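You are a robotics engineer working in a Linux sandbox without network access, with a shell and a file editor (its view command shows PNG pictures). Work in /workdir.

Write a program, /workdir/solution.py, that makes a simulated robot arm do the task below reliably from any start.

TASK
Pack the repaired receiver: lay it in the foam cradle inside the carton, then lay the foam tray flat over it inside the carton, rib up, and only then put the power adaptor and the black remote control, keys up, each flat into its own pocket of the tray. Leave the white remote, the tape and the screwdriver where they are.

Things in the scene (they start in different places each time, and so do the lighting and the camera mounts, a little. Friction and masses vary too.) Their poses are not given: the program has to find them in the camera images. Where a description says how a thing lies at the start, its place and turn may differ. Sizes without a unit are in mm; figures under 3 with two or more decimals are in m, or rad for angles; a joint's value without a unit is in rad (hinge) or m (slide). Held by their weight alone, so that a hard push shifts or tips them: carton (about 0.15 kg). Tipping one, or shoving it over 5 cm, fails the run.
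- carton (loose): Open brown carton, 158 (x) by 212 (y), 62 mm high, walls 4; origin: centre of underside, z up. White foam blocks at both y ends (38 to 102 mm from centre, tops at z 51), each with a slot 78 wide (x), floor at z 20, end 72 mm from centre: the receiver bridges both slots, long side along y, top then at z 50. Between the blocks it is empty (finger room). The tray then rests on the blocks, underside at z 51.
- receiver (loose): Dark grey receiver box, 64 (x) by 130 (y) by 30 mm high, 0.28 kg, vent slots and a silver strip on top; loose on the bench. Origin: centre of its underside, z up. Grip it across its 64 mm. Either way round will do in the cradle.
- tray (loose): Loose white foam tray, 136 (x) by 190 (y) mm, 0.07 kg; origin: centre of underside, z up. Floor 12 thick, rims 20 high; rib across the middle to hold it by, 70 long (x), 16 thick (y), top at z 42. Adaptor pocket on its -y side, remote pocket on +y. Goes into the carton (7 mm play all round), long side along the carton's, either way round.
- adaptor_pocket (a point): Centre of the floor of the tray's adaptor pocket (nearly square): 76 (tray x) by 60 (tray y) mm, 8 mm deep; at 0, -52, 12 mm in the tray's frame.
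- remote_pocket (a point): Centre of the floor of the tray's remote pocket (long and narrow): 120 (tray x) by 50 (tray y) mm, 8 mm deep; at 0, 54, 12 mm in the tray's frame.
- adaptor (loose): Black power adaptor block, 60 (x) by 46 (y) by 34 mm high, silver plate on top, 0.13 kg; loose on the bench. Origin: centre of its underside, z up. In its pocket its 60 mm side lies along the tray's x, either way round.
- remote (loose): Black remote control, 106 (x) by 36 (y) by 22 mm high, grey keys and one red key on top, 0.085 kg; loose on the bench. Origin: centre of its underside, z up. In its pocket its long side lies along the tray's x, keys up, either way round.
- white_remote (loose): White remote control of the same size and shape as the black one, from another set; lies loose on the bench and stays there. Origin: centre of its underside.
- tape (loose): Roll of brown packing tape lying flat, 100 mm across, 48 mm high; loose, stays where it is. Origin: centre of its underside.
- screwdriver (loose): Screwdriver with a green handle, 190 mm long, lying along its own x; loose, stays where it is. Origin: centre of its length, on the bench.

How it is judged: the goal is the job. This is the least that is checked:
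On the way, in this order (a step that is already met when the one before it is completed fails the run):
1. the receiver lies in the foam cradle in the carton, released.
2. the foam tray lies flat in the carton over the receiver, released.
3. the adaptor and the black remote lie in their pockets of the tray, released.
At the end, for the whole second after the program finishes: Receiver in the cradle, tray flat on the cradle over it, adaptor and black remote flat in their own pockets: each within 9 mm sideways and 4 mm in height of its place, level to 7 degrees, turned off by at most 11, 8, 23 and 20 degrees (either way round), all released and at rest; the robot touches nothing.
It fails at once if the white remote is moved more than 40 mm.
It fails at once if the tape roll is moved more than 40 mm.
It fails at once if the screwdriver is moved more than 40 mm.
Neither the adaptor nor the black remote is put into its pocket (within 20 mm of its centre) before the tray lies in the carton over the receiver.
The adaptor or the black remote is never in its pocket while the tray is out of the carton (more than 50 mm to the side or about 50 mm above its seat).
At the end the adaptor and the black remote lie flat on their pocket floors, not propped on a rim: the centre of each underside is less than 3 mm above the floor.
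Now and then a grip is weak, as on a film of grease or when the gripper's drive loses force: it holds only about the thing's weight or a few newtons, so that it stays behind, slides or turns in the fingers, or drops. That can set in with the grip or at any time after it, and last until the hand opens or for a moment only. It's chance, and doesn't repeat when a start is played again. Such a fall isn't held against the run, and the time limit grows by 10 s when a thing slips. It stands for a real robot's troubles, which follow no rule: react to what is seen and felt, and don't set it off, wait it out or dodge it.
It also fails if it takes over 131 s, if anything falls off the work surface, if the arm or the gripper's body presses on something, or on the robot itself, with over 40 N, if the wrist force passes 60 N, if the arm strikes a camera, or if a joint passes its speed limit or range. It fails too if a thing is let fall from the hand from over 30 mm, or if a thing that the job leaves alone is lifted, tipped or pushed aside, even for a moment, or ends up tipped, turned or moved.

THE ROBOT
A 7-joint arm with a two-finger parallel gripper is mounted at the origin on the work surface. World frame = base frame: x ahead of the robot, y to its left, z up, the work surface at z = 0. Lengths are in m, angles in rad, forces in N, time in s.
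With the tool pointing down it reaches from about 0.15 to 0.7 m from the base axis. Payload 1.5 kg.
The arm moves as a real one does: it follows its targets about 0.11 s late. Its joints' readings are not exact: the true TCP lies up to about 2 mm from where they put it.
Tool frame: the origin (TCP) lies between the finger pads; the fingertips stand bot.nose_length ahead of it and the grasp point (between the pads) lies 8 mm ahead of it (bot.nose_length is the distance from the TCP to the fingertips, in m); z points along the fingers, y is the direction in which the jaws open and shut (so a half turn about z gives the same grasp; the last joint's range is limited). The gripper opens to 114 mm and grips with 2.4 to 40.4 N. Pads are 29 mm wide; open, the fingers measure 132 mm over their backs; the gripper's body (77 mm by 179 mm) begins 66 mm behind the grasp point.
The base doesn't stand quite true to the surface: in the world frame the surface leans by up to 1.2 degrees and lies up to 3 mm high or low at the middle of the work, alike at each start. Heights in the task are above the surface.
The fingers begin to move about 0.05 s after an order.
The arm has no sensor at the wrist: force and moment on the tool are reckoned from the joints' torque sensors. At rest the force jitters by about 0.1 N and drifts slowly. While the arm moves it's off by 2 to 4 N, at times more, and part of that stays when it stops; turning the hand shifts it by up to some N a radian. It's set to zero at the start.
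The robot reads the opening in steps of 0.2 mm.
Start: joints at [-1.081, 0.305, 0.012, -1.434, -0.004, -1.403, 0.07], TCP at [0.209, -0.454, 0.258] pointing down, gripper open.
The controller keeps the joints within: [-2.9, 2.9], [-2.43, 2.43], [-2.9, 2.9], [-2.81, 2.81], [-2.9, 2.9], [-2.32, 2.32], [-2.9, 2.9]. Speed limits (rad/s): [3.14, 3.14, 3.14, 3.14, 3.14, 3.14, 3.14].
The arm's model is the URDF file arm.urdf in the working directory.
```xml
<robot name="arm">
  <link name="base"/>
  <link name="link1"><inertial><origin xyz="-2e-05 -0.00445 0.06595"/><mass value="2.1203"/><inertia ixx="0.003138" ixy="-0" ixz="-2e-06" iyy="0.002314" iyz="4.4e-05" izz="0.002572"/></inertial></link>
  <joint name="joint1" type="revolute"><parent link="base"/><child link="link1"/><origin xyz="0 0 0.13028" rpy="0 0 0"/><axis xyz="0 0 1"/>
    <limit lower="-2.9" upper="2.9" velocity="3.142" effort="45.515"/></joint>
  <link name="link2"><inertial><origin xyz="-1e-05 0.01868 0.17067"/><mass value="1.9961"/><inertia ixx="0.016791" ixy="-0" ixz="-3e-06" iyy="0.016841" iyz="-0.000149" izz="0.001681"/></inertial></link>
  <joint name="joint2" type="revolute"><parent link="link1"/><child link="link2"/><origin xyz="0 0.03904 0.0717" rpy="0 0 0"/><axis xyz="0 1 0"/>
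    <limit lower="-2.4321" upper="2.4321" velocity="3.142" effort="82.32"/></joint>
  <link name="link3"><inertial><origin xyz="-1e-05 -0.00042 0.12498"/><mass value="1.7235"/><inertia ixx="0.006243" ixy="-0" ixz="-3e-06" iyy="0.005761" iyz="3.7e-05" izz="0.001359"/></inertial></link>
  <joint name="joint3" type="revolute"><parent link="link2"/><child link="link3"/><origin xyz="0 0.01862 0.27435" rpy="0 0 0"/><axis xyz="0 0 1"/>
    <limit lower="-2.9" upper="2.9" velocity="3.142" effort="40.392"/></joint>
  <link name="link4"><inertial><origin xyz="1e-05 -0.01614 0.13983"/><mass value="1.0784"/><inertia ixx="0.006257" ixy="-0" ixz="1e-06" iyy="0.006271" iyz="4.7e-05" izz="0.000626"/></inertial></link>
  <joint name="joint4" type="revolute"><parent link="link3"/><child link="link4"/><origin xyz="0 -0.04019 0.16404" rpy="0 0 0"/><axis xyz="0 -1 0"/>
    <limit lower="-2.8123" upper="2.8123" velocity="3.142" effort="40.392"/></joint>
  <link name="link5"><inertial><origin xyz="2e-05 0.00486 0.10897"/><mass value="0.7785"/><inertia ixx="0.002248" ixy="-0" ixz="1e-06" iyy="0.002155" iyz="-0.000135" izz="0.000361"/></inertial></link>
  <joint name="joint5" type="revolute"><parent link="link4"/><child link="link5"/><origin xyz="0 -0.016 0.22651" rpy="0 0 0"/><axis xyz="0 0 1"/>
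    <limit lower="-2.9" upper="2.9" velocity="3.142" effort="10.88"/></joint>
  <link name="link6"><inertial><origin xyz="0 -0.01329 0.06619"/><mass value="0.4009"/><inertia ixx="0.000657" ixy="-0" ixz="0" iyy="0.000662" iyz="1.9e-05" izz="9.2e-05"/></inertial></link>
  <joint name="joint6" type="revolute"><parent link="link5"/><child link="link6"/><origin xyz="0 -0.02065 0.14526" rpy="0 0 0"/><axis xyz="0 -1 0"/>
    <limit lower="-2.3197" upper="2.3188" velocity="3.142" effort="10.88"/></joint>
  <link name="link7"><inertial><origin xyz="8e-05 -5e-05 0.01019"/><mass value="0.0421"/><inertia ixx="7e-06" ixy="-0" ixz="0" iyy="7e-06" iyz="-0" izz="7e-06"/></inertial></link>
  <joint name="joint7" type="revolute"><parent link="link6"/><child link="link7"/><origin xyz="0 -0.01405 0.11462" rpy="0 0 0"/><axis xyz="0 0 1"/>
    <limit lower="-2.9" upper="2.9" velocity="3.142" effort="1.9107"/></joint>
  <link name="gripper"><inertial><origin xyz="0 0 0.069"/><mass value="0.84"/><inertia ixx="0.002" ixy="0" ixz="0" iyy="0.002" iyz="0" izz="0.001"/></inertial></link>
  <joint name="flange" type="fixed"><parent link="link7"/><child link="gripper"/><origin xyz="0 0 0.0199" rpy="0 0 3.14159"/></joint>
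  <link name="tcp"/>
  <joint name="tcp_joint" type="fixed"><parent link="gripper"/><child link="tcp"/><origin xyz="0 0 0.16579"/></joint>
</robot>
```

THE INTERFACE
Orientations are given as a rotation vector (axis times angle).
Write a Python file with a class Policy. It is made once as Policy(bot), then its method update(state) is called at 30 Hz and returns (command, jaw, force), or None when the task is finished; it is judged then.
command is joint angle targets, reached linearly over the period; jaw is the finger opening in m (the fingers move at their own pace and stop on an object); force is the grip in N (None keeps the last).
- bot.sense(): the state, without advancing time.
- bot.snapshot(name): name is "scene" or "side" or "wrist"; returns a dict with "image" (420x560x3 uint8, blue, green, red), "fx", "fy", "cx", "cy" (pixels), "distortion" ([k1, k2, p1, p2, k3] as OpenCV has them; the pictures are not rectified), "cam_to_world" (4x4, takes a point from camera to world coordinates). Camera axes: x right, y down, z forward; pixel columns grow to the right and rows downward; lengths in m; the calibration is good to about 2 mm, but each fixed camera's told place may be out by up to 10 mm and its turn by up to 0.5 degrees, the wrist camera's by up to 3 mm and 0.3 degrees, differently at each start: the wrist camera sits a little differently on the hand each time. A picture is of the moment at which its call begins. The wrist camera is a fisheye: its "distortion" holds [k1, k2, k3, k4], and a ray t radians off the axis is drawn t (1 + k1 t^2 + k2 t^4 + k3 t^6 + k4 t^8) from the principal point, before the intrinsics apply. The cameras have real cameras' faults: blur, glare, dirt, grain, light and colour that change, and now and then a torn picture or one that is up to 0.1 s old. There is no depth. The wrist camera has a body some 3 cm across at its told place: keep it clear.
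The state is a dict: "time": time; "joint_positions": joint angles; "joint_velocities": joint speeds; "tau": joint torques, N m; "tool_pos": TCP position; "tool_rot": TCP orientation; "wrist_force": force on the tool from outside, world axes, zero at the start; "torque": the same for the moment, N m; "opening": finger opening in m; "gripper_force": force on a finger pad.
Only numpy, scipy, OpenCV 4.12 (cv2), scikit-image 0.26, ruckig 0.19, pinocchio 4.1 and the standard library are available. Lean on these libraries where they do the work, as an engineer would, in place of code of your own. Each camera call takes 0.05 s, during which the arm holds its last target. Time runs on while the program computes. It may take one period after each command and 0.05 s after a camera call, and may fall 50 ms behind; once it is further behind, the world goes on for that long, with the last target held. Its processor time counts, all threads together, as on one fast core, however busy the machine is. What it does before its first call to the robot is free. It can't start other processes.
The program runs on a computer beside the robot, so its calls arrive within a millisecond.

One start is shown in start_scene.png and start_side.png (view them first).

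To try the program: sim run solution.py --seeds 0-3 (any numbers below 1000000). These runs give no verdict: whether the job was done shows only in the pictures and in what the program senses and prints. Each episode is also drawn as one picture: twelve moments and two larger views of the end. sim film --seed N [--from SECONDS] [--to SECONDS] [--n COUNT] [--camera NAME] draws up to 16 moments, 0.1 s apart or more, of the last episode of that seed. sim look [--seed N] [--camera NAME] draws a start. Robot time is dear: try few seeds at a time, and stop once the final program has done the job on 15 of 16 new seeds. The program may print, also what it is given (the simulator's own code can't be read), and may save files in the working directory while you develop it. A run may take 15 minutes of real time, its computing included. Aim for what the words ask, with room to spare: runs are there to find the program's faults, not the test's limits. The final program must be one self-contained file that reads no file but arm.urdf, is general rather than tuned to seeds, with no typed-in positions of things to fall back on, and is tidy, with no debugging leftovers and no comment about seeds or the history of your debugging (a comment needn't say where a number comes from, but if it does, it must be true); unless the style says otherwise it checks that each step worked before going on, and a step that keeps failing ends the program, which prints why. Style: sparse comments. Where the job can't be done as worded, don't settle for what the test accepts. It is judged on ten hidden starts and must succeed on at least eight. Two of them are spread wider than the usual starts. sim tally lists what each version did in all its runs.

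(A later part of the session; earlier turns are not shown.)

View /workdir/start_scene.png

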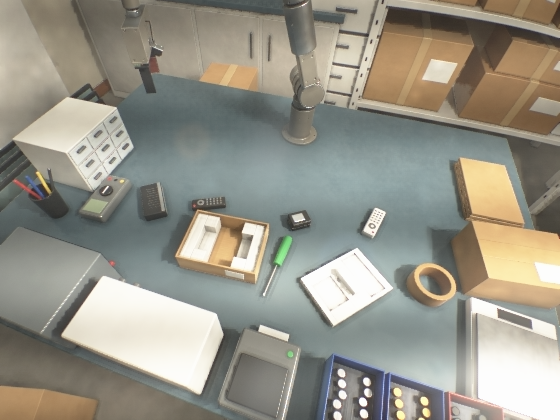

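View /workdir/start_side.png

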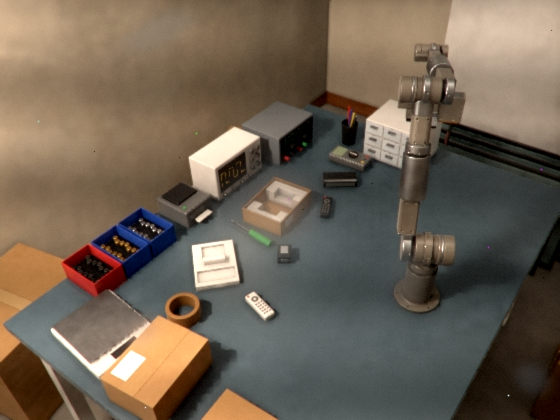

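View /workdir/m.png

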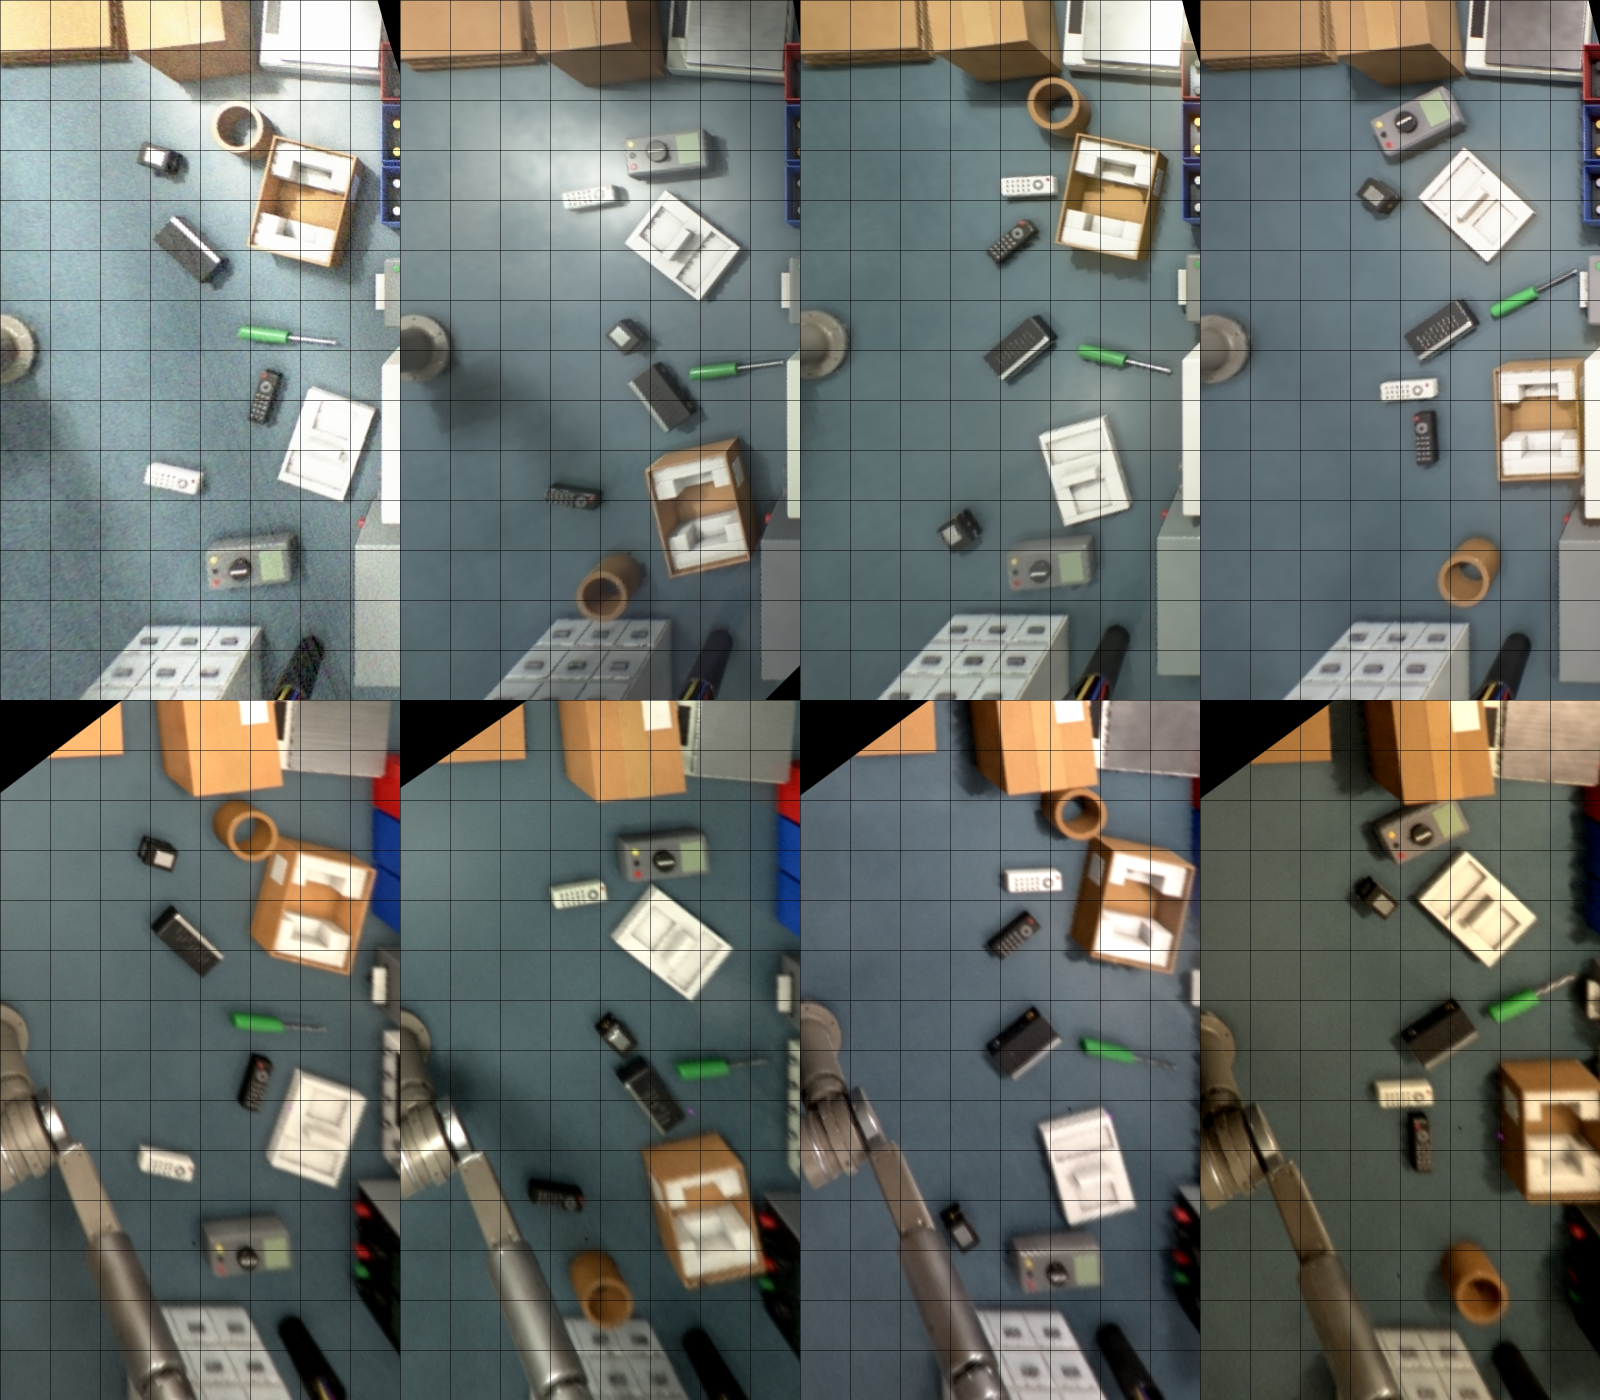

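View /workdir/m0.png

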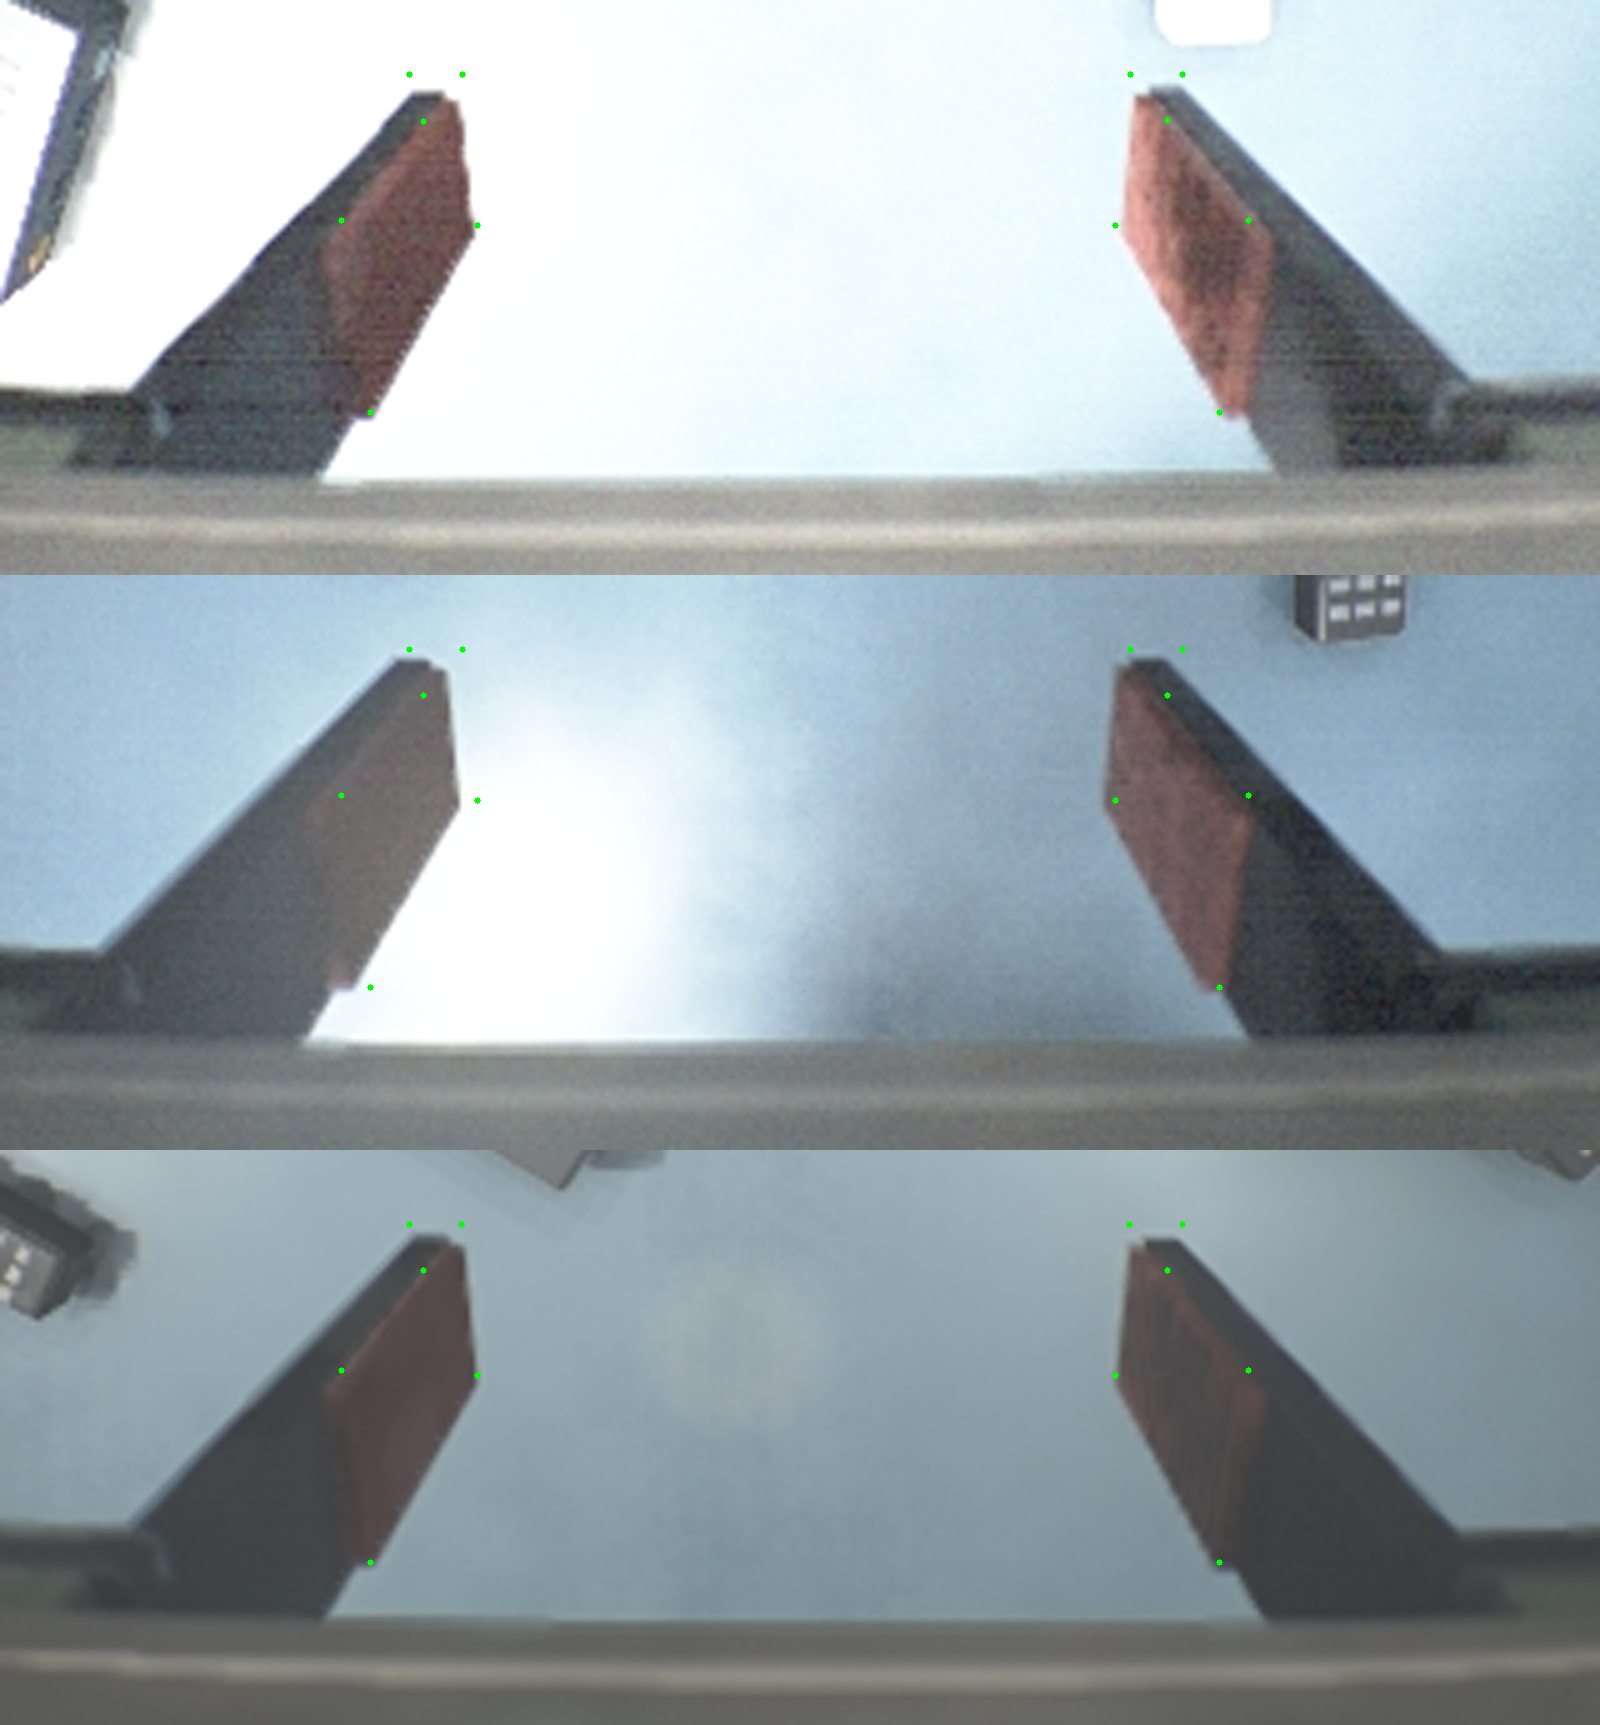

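```bash
cd /workdir; cat > dev/vis.py <<'E'
import cv2
import numpy as np
from scipy.spatial.transform import Rotation

cv2.setNumThreads(1)
MM = 1e-3


def frame(pos=(0, 0, 0), rotvec=(0, 0, 0)):
    T = np.eye(4)
    T[:3, :3] = cv2.Rodrigues(np.array(rotvec, float))[0]
    T[:3, 3] = pos
    return T


def turn(yaw):
    return frame(rotvec=(0, 0, yaw))


def apply(T, points):
    return points @ T[:3, :3].T + T[:3, 3]


def yaw_of(T):
    return np.arctan2(T[1, 0], T[0, 0])


def wrap(angle, period=2 * np.pi):
    return (angle + period / 2) % period - period / 2


inv = np.linalg.inv


class Shape:
    """Abutting boxes (x0, x1, y0, y1, z0, z1) and marks on top (x0, x1, y0, y1), in mm."""

    def __init__(self, boxes, marks=(), step=6):
        b = np.array(boxes, float).reshape(-1, 3, 2) * MM
        self.lo, self.hi = b[..., 0], b[..., 1]
        self.size = self.hi.max(0) - self.lo.min(0)
        self.step = step * MM
        points, along = self._edges(self.lo, self.hi)
        filled = 0
        for s, t in ((1, 1), (1, -1), (-1, 1), (-1, -1)):
            probe = points + 2e-4 * (s * np.roll(along, 1, 1) + t * np.roll(along, 2, 1))
            filled = filled + ((probe[:, None] > self.lo) & (probe[:, None] < self.hi)).all(2).any(1)
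        points, along = points[filled % 2 == 1], along[filled % 2 == 1]
        for x0, x1, y0, y1 in np.array(marks, float) * MM:
            p, a = self._edges([np.array([x0, y0, self.size[2]])], [np.array([x1, y1, self.size[2]])])
            points, along = np.vstack([points, p]), np.vstack([along, a])
        first = np.unique(points.round(4), axis=0, return_index=True)[1]
        self.points, self.along = points[first], along[first]

    def _edges(self, los, his):
        points, along = [], []
        for lo, hi in zip(los, his):
            for k in range(3):
                n = int((hi[k] - lo[k]) / self.step)
                axes = [(lo[i], hi[i]) for i in range(3)]
                axes[k] = lo[k] + (np.arange(n) + 0.5) / max(n, 1) * (hi[k] - lo[k])
                p = np.stack(np.meshgrid(*axes), -1).reshape(-1, 3)
                points.append(p)
                along.append(np.tile(np.eye(3)[k], (len(p), 1)))
        return np.vstack(points), np.vstack(along)

    def hides(self, pose, eye, points):
        to_own = inv(pose)
        p = apply(to_own, points)
        ray = 1 / (apply(to_own, eye) - p + 1e-9)
        enter, leave = 0.0, 1.0
        for k in range(3):
            a = (self.lo[:, k, None] + 2e-4 - p[:, k]) * ray[:, k]
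            b = (self.hi[:, k, None] - 2e-4 - p[:, k]) * ray[:, k]
            enter, leave = np.maximum(enter, np.minimum(a, b)), np.minimum(leave, np.maximum(a, b))
        return (enter < leave).any(0)


def block(x, y, z):
    return (-x / 2, x / 2, -y / 2, y / 2, 0, z)


def mirrored(boxes):
    return boxes + [(-x1, -x0, -y1, -y0, z0, z1) for x0, x1, y0, y1, z0, z1 in boxes]


SHAPES = {
    "carton": Shape([(-75, 75, -102, 102, 0, 4)] + mirrored([
        (75, 79, -102, 102, 0, 62), (-79, 79, 102, 106, 0, 62), (-75, 75, 72, 102, 4, 51),
        (-75, -39, 38, 72, 4, 51), (39, 75, 38, 72, 4, 51), (-39, 39, 38, 72, 4, 20)]), step=8),
    "tray": Shape([
        block(136, 190, 12), (-68, 68, -95, -82, 12, 20), (-68, 68, -22, 29, 12, 20), (-68, 68, 79, 95, 12, 20),
        (-68, -38, -82, -22, 12, 20), (38, 68, -82, -22, 12, 20), (-68, -60, 29, 79, 12, 20),
        (60, 68, 29, 79, 12, 20), (-35, 35, -8, 8, 20, 42)], step=7),
    "receiver": Shape([block(64, 130, 30)]),
    "remote": Shape([block(106, 36, 22)], step=5),
    "adaptor": Shape([block(60, 46, 34)], step=4),
}


def hand_shape(opening):
    h = opening / MM / 2
    return Shape(mirrored([(-17, 17, h - 3, h + 12, -35, 22), (-22, 22, h - 3, h + 22, -58, -35),
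                           (-30, 30, h, h + 50, -58, -48)]) + [(-44, 44, -130, 130, -130, -55)], step=500)


class View:
    """A rectified picture with the pose it was taken from."""
    maps = {}

    def __init__(self, name, shots, tool, opening):
        shot = shots[-1]
        self.wrist = name == "wrist"
        self.told, self.tool = np.array(shot["cam_to_world"]), tool
        self.hand = hand_shape(opening)
        self.K = np.array([[shot["fx"], 0, shot["cx"]], [0, shot["fy"], shot["cy"]], [0, 0, 1]])
        size = shot["image"].shape[1::-1]
        if name not in self.maps:
            make = cv2.fisheye.initUndistortRectifyMap if self.wrist else cv2.initUndistortRectifyMap
            self.maps[name] = make(self.K, np.array(shot["distortion"], float), np.eye(3), self.K, size, cv2.CV_32FC1)
        a, b, c = (s["image"] for s in shots)
        median = np.maximum(np.minimum(a, b), np.minimum(np.maximum(a, b), c)).astype(np.float32)
        self.image = cv2.remap(median, *self.maps[name], cv2.INTER_CUBIC, borderMode=cv2.BORDER_REPLICATE)
        self.smooth = cv2.GaussianBlur(self.image, (0, 0), 0.6)
        self.size = np.array(size)

    def pose(self, mount):
        return self.told @ mount if self.wrist else self.told

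    def project(self, camera, points):
        p = (points - camera[:3, 3]) @ (camera[:3, :3] @ self.K.T)
        return p[..., :2] / np.maximum(p[..., 2:], 1e-3)

    def sees(self, camera, points, bodies=()):
        px = self.project(camera, points)
        ok = ((px > 5) & (px < self.size - 6)).all(1)
        for shape, pose in [(self.hand, self.tool), *bodies]:
            ok[ok] = ~shape.hides(pose, camera[:3, 3], points[ok])
        return ok

    def colours(self, px):
        return cv2.remap(self.smooth, px.astype(np.float32), None, cv2.INTER_LINEAR, borderMode=cv2.BORDER_REPLICATE)


class Traces:
    """The picture edges found across each visible model edge point of one body in one view."""

    def __init__(self, view, camera, shape, pose, bodies, reach):
        self.view = view
        points = apply(pose, shape.points)
        ok = view.sees(camera, points, bodies)
        px = view.project(camera, points[ok])
        tangent = view.project(camera, points[ok] + MM * shape.along[ok] @ pose[:3, :3].T) - px
        length = np.linalg.norm(tangent, axis=1)
        self.scale = view.K[0, 0] * MM / max((pose[:3, 3] - camera[:3, 3]) @ camera[:3, 2], 0.1)
        clear = length > 0.35 * self.scale
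        self.points, self.px = shape.points[ok][clear], px[clear]
        self.count = len(self.px)
        if not self.count:
            return
        tangent = tangent[clear] / length[clear, None]
        self.normal = tangent[:, ::-1] * (1, -1)
        n = int(reach / MM * self.scale / 0.7) + 4
        offsets = np.arange(-n, n + 1) * 0.7
        line = self.px[:, None] + offsets[:, None] * self.normal[:, None]
        profile = sum(view.colours(line + t * tangent[:, None]) for t in (-1.5, 0, 1.5)) / 3
        slope = np.sqrt(((profile[:, 2:] - profile[:, :-2]) ** 2).mean(2)) / 1.4
        left, mid, right = slope[:, :-2], slope[:, 1:-1], slope[:, 2:]
        strength = ((mid >= left) & (mid > right)) * mid ** 2 / (mid ** 2 + 3.0 ** 2) * (0.5 + mid / (mid + 20))
        where = offsets[2:-2] + 0.35 * np.clip((left - right) / np.minimum(left - 2 * mid + right, -1e-6), -1, 1)
        best = np.argsort(-strength, axis=1)[:, :4]
        self.strength, self.where = np.take_along_axis(strength, best, 1), np.take_along_axis(where, best, 1)

    def shift(self, camera, pose):
        return ((self.view.project(camera, apply(pose, self.points)) - self.px) * self.normal).sum(1)


def fit(views, shapes, build, sigma, reach=0.008, others=(), rounds=2):
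    """Fit x, with prior N(0, sigma), so that the edges of the shapes meet those in the views.

    build(x) gives the shapes' poses and the wrist camera's mount correction.
    Returns x and, for each shape, the share of its visible edges found and their number."""
    sigma = np.array(sigma, float)
    x = np.zeros(len(sigma))
    for _ in range(rounds):
        poses, mount = build(x)
        bodies = list(zip(shapes, poses))
        traces = [(i, Traces(v, v.pose(mount), *bodies[i], [bodies[i], *others], reach))
                  for v in views for i in range(len(shapes))]
        traces = [(i, t) for i, t in traces if t.count]
        if not traces:
            return x, np.zeros(len(shapes)), np.zeros(len(shapes))
        J = []
        for unit in np.diag(sigma):
            poses, mount = build(x + 0.01 * unit)
            J.append(np.concatenate([t.shift(t.view.pose(mount), poses[i]) for i, t in traces]) / 0.01)
        J = np.array(J).T
        strength = np.vstack([t.strength for _, t in traces])
        where = np.vstack([t.where for _, t in traces])
        scale = np.concatenate([np.full(t.count, t.scale) for _, t in traces])
        step = np.zeros(len(x))
        for spread in np.geomspace(reach / MM / 2, 0.5, 12):
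            width = np.hypot(spread * scale, 0.5)
            miss = where - (J @ step)[:, None]
            like = strength * np.exp(-0.5 * (miss / width[:, None]) ** 2)
            share = like / (like.sum(1, keepdims=True) + 0.25)
            weight = share.sum(1) / width ** 2 / 6
            pull = (share * miss).sum(1) / width ** 2 / 6
            step += np.linalg.solve((J.T * weight) @ J + np.eye(len(x)), J.T @ pull - x / sigma - step)
        x = x + step * sigma
        reach = max(reach / 2, 0.003)
    found = np.minimum(strength, 0.8) / 0.8 * np.exp(-0.5 * (miss / np.hypot(scale, 0.7)[:, None]) ** 2)
    owner = np.concatenate([np.full(t.count, i) for i, t in traces])
    count = np.bincount(owner, minlength=len(shapes))
    return x, np.bincount(owner, found.max(1), len(shapes)) / np.maximum(count, 1), count


CELL = 0.003


def outlines(views, mount, plane, shape, area, count):
    """Places on the plane where the views agree on a rectangle like the shape's top."""
    lo, hi = np.array(area[0]), np.array(area[1])
    nx, ny = ((hi - lo) / CELL).astype(int)
    grid = np.dstack([*np.meshgrid(lo[0] + CELL * np.arange(nx), lo[1] + CELL * np.arange(ny)), np.zeros((ny, nx))])
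    height = shape.rim
    grid = apply(plane, grid + (0, 0, height))
    field, total = np.zeros((ny, nx, 2), np.float32), np.zeros((ny, nx), np.float32)
    coarse = grid[::4, ::4]
    for v in views:
        camera = v.pose(mount)
        seen = v.sees(camera, coarse.reshape(-1, 3)).reshape(coarse.shape[:2]).astype(np.uint8)
        seen = cv2.resize(cv2.erode(seen, None), (nx, ny), interpolation=cv2.INTER_NEAREST)
        top = v.colours(v.project(camera, grid))
        gx, gy = cv2.Sobel(top, -1, 1, 0, scale=1 / 8), cv2.Sobel(top, -1, 0, 1, scale=1 / 8)
        xx, yy, xy = (cv2.transform(g, np.ones((1, 3)) / 3) for g in (gx * gx, gy * gy, gx * gy))
        field += np.dstack([xx - yy, 2 * xy]) * (seen / (xx + yy + 6.0 ** 2))[..., None]
        total += seen
    field /= (total + 0.5)[..., None]
    best, best_yaw = np.full((ny, nx), -1, np.float32), np.zeros((ny, nx))
    for yaw, kernel in shape.kernels:
        score = sum(cv2.filter2D(field[..., k], -1, kernel[k], borderType=cv2.BORDER_CONSTANT) for k in (0, 1))
        best_yaw[score > best] = yaw
        best = np.maximum(best, score)
    peaks = peak_local_max(best, min_distance=4, num_peaks=count, exclude_border=False)
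    return [(plane @ frame((*(lo + CELL * np.array([c, r])), 0), (0, 0, best_yaw[r, c])),best[r,c]) for r, c in peaks]

from skimage.feature import peak_local_max
def kernels(shape, rim):
    shape.rim=rim
    a, b = shape.size[:2] / 2
    n = int(np.hypot(a, b) / CELL) + 3
    X, Y = np.meshgrid(*[np.arange(-n, n + 1) * CELL] * 2)
    shape.kernels = []
    for yaw in np.arange(0, np.pi, 0.007 / np.hypot(a, b)):
        c, s = np.cos(yaw), np.sin(yaw)
        u, v = np.abs(c * X + s * Y), np.abs(c * Y - s * X)
        ends = np.exp(-0.5 * ((u - a) / 0.002) ** 2) * (v < b)
        sides = np.exp(-0.5 * ((v - b) / 0.002) ** 2) * (u < a)
        k = (ends / ends.sum() - sides / sides.sum()).astype(np.float32) / 2
        shape.kernels.append((yaw, (k * float(np.cos(2 * yaw)), k * float(np.sin(2 * yaw)))))
for n,s in SHAPES.items(): kernels(s, .02 if n=='tray' else s.size[2])
E
cat > dev/t1.py <<'E'
import sys;sys.path.insert(0,'dev')
from vis import *
import pickle,glob,time
np.set_printoptions(precision=4,suppress=True,linewidth=160)
def load(f):
    sh,_=pickle.load(open(f,'rb'));V=[]
    w=[s for s in sh if s['name']=='wrist']
    for a,b in zip(w[::2],w[1::2]):
        st=b['st'];V.append(View('wrist',[a,b,b],frame(st['tool_pos'],st['tool_rot']),st['opening']))
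    return V
def draw(v,mount,bodies,k=2):
    im=cv2.resize(v.image.clip(0,255).astype(np.uint8),None,fx=k,fy=k,interpolation=cv2.INTER_CUBIC);cam=v.pose(mount)
    for s,p in bodies:
        P=apply(p,s.points);P=P[v.sees(cam,P,bodies)]
        for u in v.project(cam,P): cv2.circle(im,tuple(((u*k+(k-1)/2)*16).astype(int).tolist()),16,(0,0,255),-1,cv2.LINE_AA,4)
    return im
if __name__=='__main__':
  I=np.eye(4);out={}
  for f in sorted(glob.glob('data/a_*')):
    V=load(f);print(f);res={}
    for n,s in SHAPES.items():
        t=time.process_time()
        c=outlines(V,I,I,s,((.15,-.55),(.78,.55)),6);t1=time.process_time()-t
        r=[]
        for p,sc in c:
          for fl in ((0,np.pi) if n=='tray' else (0,)):
            b=lambda x:([p@frame(x[:3],(0,0,x[3]+fl))],I)
            x,q,cnt=fit(V,[s],b,[.01,.01,.005,.1])
            P=b(x)[0][0];r.append((q[0],P));print('  ',n,P[:3,3],'%.2f  det %.2f q %.2f n %d'%(yaw_of(P),sc,q[0],cnt[0]))
        print(t1,time.process_time()-t)
        res[n]=max(r,key=lambda a:a[0])[1]
    out[f]=res
  pickle.dump(out,open('data/res.pkl','wb'))
E
OMP_NUM_THREADS=1 python3 dev/t1.py
```

```text
data/a_926867.pkl
   carton [0.6235 0.2891 0.0009] 2.89  det 0.22 q 0.44 n 536
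   carton [0.6431 0.2561 0.0011] 1.32  det 0.21 q 0.36 n 517
   carton [0.5661 0.0846 0.0014] 2.90  det 0.20 q 0.16 n 1518
   carton [0.5841 0.2987 0.0018] 2.91  det 0.18 q 0.26 n 727
   carton [ 0.572   0.1136 -0.0027] 1.33  det 0.18 q 0.17 n 1378
   carton [ 0.6135  0.2414 -0.0024] 2.86  det 0.18 q 0.21 n 780
2.238931761 2.3868192699999997
   tray [ 0.6487 -0.1822  0.0024] 2.80  det 0.33 q 0.25 n 952
   tray [ 0.6484 -0.1821  0.003 ] -0.34  det 0.33 q 0.21 n 961
   tray [ 0.5136 -0.3959 -0.0019] 1.67  det 0.26 q 0.21 n 1082
   tray [ 0.516  -0.3966 -0.0031] -1.48  det 0.26 q 0.21 n 1068
   tray [ 0.5184 -0.4422 -0.002 ] 1.67  det 0.25 q 0.27 n 980
   tray [ 0.5197 -0.4424 -0.0025] -1.47  det 0.25 q 0.26 n 975
   tray [0.5993 0.1007 0.0016] 1.33  det 0.23 q 0.20 n 1140
   tray [0.5997 0.1006 0.0018] -1.82  det 0.23 q 0.19 n 1126
   tray [ 0.6108  0.2752 -0.0002] 2.92  det 0.22 q 0.26 n 685
   tray [ 0.6111  0.2745 -0.0022] -0.23  det 0.22 q 0.31 n 646
   tray [ 0.6308  0.2418 -0.0024] 1.33  det 0.22 q 0.27 n 726
   tray [ 0.6315  0.2416 -0.0026] -1.82  det 0.22 q 0.27 n 710
1.883412823 2.197832146
   receiver [0.3888 0.2025 0.0047] 0.81  det 0.41 q 0.59 n 333
   receiver [ 0.4943 -0.4226  0.0006] 1.67  det 0.32 q 0.33 n 394
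   receiver [ 0.5318 -0.4202 -0.0007] 1.65  det 0.30 q 0.26 n 357
   receiver [ 0.5066  0.4324 -0.0017] 2.38  det 0.26 q 0.24 n 280
   receiver [ 0.6208 -0.245  -0.003 ] 1.25  det 0.24 q 0.29 n 381
   receiver [ 0.5639 -0.3868 -0.0009] 0.11  det 0.22 q 0.22 n 335
1.3752200080000003 1.4738359440000002
   remote [ 0.5319 -0.0934  0.0015] 1.25  det 0.48 q 0.54 n 374
   remote [ 0.4823 -0.4412  0.0036] 0.15  det 0.30 q 0.41 n 353
   remote [ 0.4813 -0.4186 -0.0004] -0.01  det 0.29 q 0.26 n 365
   remote [ 0.4457 -0.4132  0.0016] 1.75  det 0.27 q 0.26 n 394
   remote [ 0.5452 -0.0314  0.0024] 1.43  det 0.25 q 0.33 n 482
   remote [ 0.5451 -0.0473 -0.0052] 1.36  det 0.25 q 0.33 n 464
1.0095112879999997 1.1108038599999999
   adaptor [0.4095 0.1753 0.0003] 2.41  det 0.36 q 0.52 n 321
   adaptor [0.3254 0.3799 0.0032] 2.83  det 0.32 q 0.50 n 237
   adaptor [ 0.452  -0.4303  0.0008] 1.69  det 0.31 q 0.38 n 410
   adaptor [ 0.5654 -0.4265 -0.0005] 0.07  det 0.29 q 0.30 n 291
   adaptor [0.3588 0.223  0.0045] 2.38  det 0.29 q 0.49 n 269
   adaptor [ 0.5186 -0.1078  0.0018] 1.28  det 0.28 q 0.41 n 354
0.650086439999999 0.741449888
data/a_931658.pkl
   carton [ 0.6087 -0.3055 -0.0024] 0.21  det 0.37 q 0.57 n 813
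   carton [ 0.6296 -0.2718 -0.0044] 1.79  det 0.28 q 0.46 n 728
   carton [0.5238 0.2022 0.0035] 0.90  det 0.28 q 0.18 n 1281
   carton [ 0.572  -0.3147 -0.0014] 0.24  det 0.26 q 0.29 n 1026
   carton [0.4773 0.2002 0.0023] 2.41  det 0.22 q 0.15 n 1304
   carton [ 0.6382 -0.3243  0.0019] 1.81  det 0.21 q 0.41 n 566
2.222089488 2.3993626190000015
   tray [ 0.5519  0.2113 -0.0012] 0.90  det 0.67 q 0.40 n 1096
   tray [ 0.5525  0.2117 -0.002 ] -2.23  det 0.67 q 0.54 n 1090
   tray [ 0.5473  0.2494 -0.0007] 2.47  det 0.34 q 0.27 n 948
   tray [ 0.5471  0.2493 -0.0008] -0.67  det 0.34 q 0.27 n 916
   tray [ 0.5     0.2524 -0.0012] 0.90  det 0.32 q 0.31 n 1051
   tray [ 0.5013  0.2515 -0.0013] -2.24  det 0.32 q 0.26 n 1073
   tray [ 0.5136  0.207  -0.0002] 2.47  det 0.31 q 0.20 n 1060
   tray [ 0.5134  0.2067 -0.0015] -0.67  det 0.31 q 0.20 n 1079
   tray [ 0.5919  0.2168 -0.0031] 2.48  det 0.29 q 0.24 n 954
   tray [0.5914 0.2136 0.0014] -0.66  det 0.29 q 0.25 n 913
   tray [ 0.6254 -0.3349 -0.0038] 1.85  det 0.28 q 0.33 n 658
   tray [ 0.625  -0.3347 -0.0029] -1.29  det 0.28 q 0.33 n 644
1.8860640120000003 2.1713533930000004
   receiver [ 0.6017  0.1699 -0.0038] 2.47  det 0.46 q 0.50 n 385
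   receiver [ 0.515 -0.096 -0.002] 0.65  det 0.45 q 0.56 n 412
   receiver [0.5083 0.2435 0.0025] 2.48  det 0.44 q 0.41 n 350
   receiver [0.5528 0.208  0.0035] 2.48  det 0.41 q 0.35 n 331
   receiver [ 0.6035 -0.3461 -0.002 ] 0.23  det 0.33 q 0.34 n 281
   receiver [ 0.648  -0.3692 -0.0072] 1.80  det 0.32 q 0.48 n 169
1.3448936259999993 1.434065155999999
   remote [ 0.3641  0.3118 -0.    ] 0.17  det 0.58 q 0.64 n 237
   remote [ 0.3263 -0.3001 -0.001 ] 2.98  det 0.44 q 0.60 n 260
   remote [ 0.5007  0.2328 -0.0018] 0.90  det 0.37 q 0.32 n 325
   remote [0.5905 0.1705 0.    ] 0.90  det 0.34 q 0.40 n 365
   remote [ 0.5711  0.2161 -0.0072] 0.90  det 0.33 q 0.47 n 336
   remote [0.4568 0.0073 0.0018] 2.21  det 0.31 q 0.44 n 366
1.006631681 1.1037600739999984
   adaptor [ 0.4968 -0.0666  0.001 ] 2.20  det 0.44 q 0.45 n 377
   adaptor [0.4419 0.0305 0.0011] 2.37  det 0.42 q 0.58 n 347
   adaptor [ 0.5344 -0.1176  0.0002] 2.21  det 0.37 q 0.39 n 378
   adaptor [0.4724 0.3782 0.002 ] 1.67  det 0.31 q 0.48 n 314
   adaptor [0.5303 0.3826 0.0013] -0.05  det 0.31 q 0.33 n 304
   adaptor [ 0.3879  0.3114 -0.0065] 0.18  det 0.30 q 0.54 n 244
0.6940077299999992 0.7890719110000006
data/a_945008.pkl
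   carton [ 0.6533  0.2607 -0.0022] 1.36  det 0.25 q 0.41 n 481
   carton [0.6318 0.2902 0.0027] 2.92  det 0.24 q 0.50 n 508
   carton [ 0.5342 -0.2667  0.0007] 0.26  det 0.24 q 0.20 n 1351
   carton [ 0.4949 -0.3019 -0.0042] 1.79  det 0.23 q 0.13 n 1359
   carton [ 0.5155 -0.2714 -0.0028] 0.24  det 0.22 q 0.16 n 1371
   carton [0.5866 0.0873 0.002 ] 2.92  det 0.22 q 0.15 n 1434
2.050898987 2.2068371179999993
   tray [ 0.5641 -0.2562 -0.0034] 0.28  det 0.58 q 0.49 n 1136
   tray [ 0.5634 -0.2562 -0.0028] -2.86  det 0.58 q 0.37 n 1125
   tray [ 0.5929 -0.2763  0.0055] 1.83  det 0.30 q 0.23 n 962
   tray [ 0.5942 -0.2794  0.0043] -1.30  det 0.30 q 0.22 n 966
   tray [ 0.5417 -0.1909  0.0038] 0.27  det 0.28 q 0.23 n 1215
   tray [ 0.5443 -0.2002  0.0031] -2.86  det 0.28 q 0.24 n 1212
   tray [ 0.578  -0.2192  0.0033] 1.84  det 0.27 q 0.23 n 1161
   tray [ 0.5778 -0.219   0.0043] -1.30  det 0.27 q 0.24 n 1167
   tray [ 0.5407 -0.2943  0.005 ] 1.86  det 0.27 q 0.16 n 1143
   tray [ 0.5416 -0.2942  0.0037] -1.30  det 0.27 q 0.16 n 1145
   tray [ 0.4952 -0.4701  0.002 ] 1.65  det 0.25 q 0.20 n 951
   tray [ 0.4947 -0.4701  0.0018] -1.48  det 0.25 q 0.23 n 946
1.7321616229999997 2.0262018679999976
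   receiver [ 0.5423 -0.201  -0.0013] 1.84  det 0.46 q 0.39 n 432
   receiver [ 0.4311 -0.0048  0.0032] 2.28  det 0.46 q 0.58 n 373
   receiver [ 0.5696 -0.3245 -0.0001] 1.85  det 0.43 q 0.37 n 354
   receiver [ 0.553  -0.2393 -0.0019] 1.83  det 0.41 q 0.33 n 425
   receiver [ 0.4802 -0.4467  0.0007] 1.66  det 0.35 q 0.46 n 386
   receiver [ 0.5051 -0.4443  0.0008] 1.66  det 0.34 q 0.46 n 363
1.271638633000002 1.3593451740000013
   remote [0.4491 0.322  0.0005] 0.04  det 0.52 q 0.69 n 287
   remote [0.4136 0.2109 0.0025] 0.71  det 0.41 q 0.41 n 286
   remote [ 0.5618 -0.3186 -0.0008] 0.27  det 0.40 q 0.36 n 345
   remote [ 0.5753 -0.2574  0.0013] 0.26  det 0.39 q 0.40 n 370
   remote [ 0.6206 -0.2841 -0.0007] 1.85  det 0.33 q 0.32 n 281
   remote [ 0.5454 -0.201  -0.0041] 0.27  det 0.31 q 0.38 n 414
0.9509424559999999 1.036563717
   adaptor [ 0.5428 -0.4357  0.003 ] 1.69  det 0.46 q 0.42 n 321
   adaptor [ 0.4378 -0.4438  0.0082] 1.67  det 0.37 q 0.41 n 402
   adaptor [ 0.3057 -0.3772 -0.0067] 2.16  det 0.35 q 0.55 n 349
   adaptor [0.4548 0.0221 0.0008] 0.74  det 0.35 q 0.43 n 365
   adaptor [ 0.4906 -0.4445  0.006 ] 0.06  det 0.35 q 0.26 n 377
   adaptor [ 0.4052 -0.0163  0.0003] 0.69  det 0.34 q 0.47 n 331
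0.6223209660000002 0.7070095820000013
data/a_945524.pkl
   carton [ 0.6872 -0.1322 -0.0018] 0.03  det 0.32 q 0.58 n 700
   carton [ 0.6424 -0.1332 -0.002 ] -3.12  det 0.27 q 0.28 n 1024
   carton [ 0.7126 -0.1043 -0.0002] 1.60  det 0.26 q 0.46 n 606
   carton [ 0.5307  0.2915 -0.0035] 0.81  det 0.25 q 0.18 n 1025
   carton [ 0.5146  0.2748 -0.0035] 0.82  det 0.24 q 0.17 n 1126
   carton [ 0.5351  0.3219 -0.005 ] 2.34  det 0.23 q 0.18 n 857
2.0513700220000004 2.1931391930000004
   tray [ 0.5454  0.2906 -0.0008] 0.81  det 0.64 q 0.62 n 926
   tray [ 0.5459  0.2903 -0.0009] -2.33  det 0.64 q 0.46 n 916
   tray [ 0.6912 -0.0874 -0.0019] 1.57  det 0.30 q 0.26 n 822
   tray [ 0.693  -0.0894 -0.0047] -1.56  det 0.30 q 0.29 n 777
   tray [ 0.5843  0.2911 -0.0017] 2.38  det 0.30 q 0.29 n 727
   tray [ 0.5842  0.291  -0.0014] -0.76  det 0.30 q 0.29 n 683
   tray [0.5438 0.3282 0.0004] 2.37  det 0.28 q 0.28 n 803
   tray [0.5434 0.3282 0.0009] -0.77  det 0.28 q 0.29 n 768
   tray [0.6376 0.0447 0.0013] 1.67  det 0.28 q 0.15 n 1170
   tray [0.6357 0.0447 0.0021] -1.47  det 0.28 q 0.16 n 1133
   tray [ 0.6662 -0.1513 -0.0023] -3.12  det 0.27 q 0.24 n 923
   tray [ 0.6666 -0.1511 -0.0028] 0.03  det 0.27 q 0.25 n 931
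1.7442904120000016 2.0218516850000015
   receiver [ 0.5014  0.3359 -0.0073] 2.38  det 0.52 q 0.50 n 350
   receiver [ 0.4774  0.0435 -0.0035] 2.17  det 0.49 q 0.64 n 380
   receiver [ 0.5843  0.2508 -0.002 ] 2.38  det 0.43 q 0.38 n 282
   receiver [ 0.5414  0.2907 -0.0001] 2.38  det 0.38 q 0.31 n 308
   receiver [0.4211 0.4464 0.006 ] 2.05  det 0.37 q 0.47 n 296
   receiver [0.4519 0.4631 0.0043] 2.05  det 0.36 q 0.36 n 282
1.2998541659999994 1.3835647979999983
   remote [ 0.4071 -0.0804 -0.0059] 0.07  det 0.55 q 0.76 n 259
   remote [ 0.4382 -0.1782 -0.0027] 1.62  det 0.45 q 0.54 n 327
   remote [ 0.4374 -0.1511 -0.0036] 1.62  det 0.38 q 0.50 n 335
   remote [0.5043 0.3232 0.0021] 0.86  det 0.37 q 0.33 n 325
   remote [ 0.5917  0.2262 -0.0036] 0.81  det 0.36 q 0.42 n 317
   remote [ 0.6809 -0.0761 -0.0058] -0.01  det 0.36 q 0.44 n 251
0.9690454099999997 1.0498493379999978
   adaptor [ 0.3499  0.313  -0.0013] 2.41  det 0.44 q 0.64 n 243
   adaptor [ 0.4836  0.4793 -0.0024] 2.03  det 0.39 q 0.46 n 250
   adaptor [ 0.5007  0.0699 -0.0009] 2.18  det 0.39 q 0.36 n 344
   adaptor [ 0.3823 -0.0897 -0.0014] 0.06  det 0.37 q 0.54 n 235
   adaptor [ 0.4472  0.0259 -0.0051] 0.61  det 0.36 q 0.48 n 362
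   adaptor [0.385  0.4258 0.0041] 2.04  det 0.35 q 0.50 n 290
0.6164276310000005 0.6973727190000005
```

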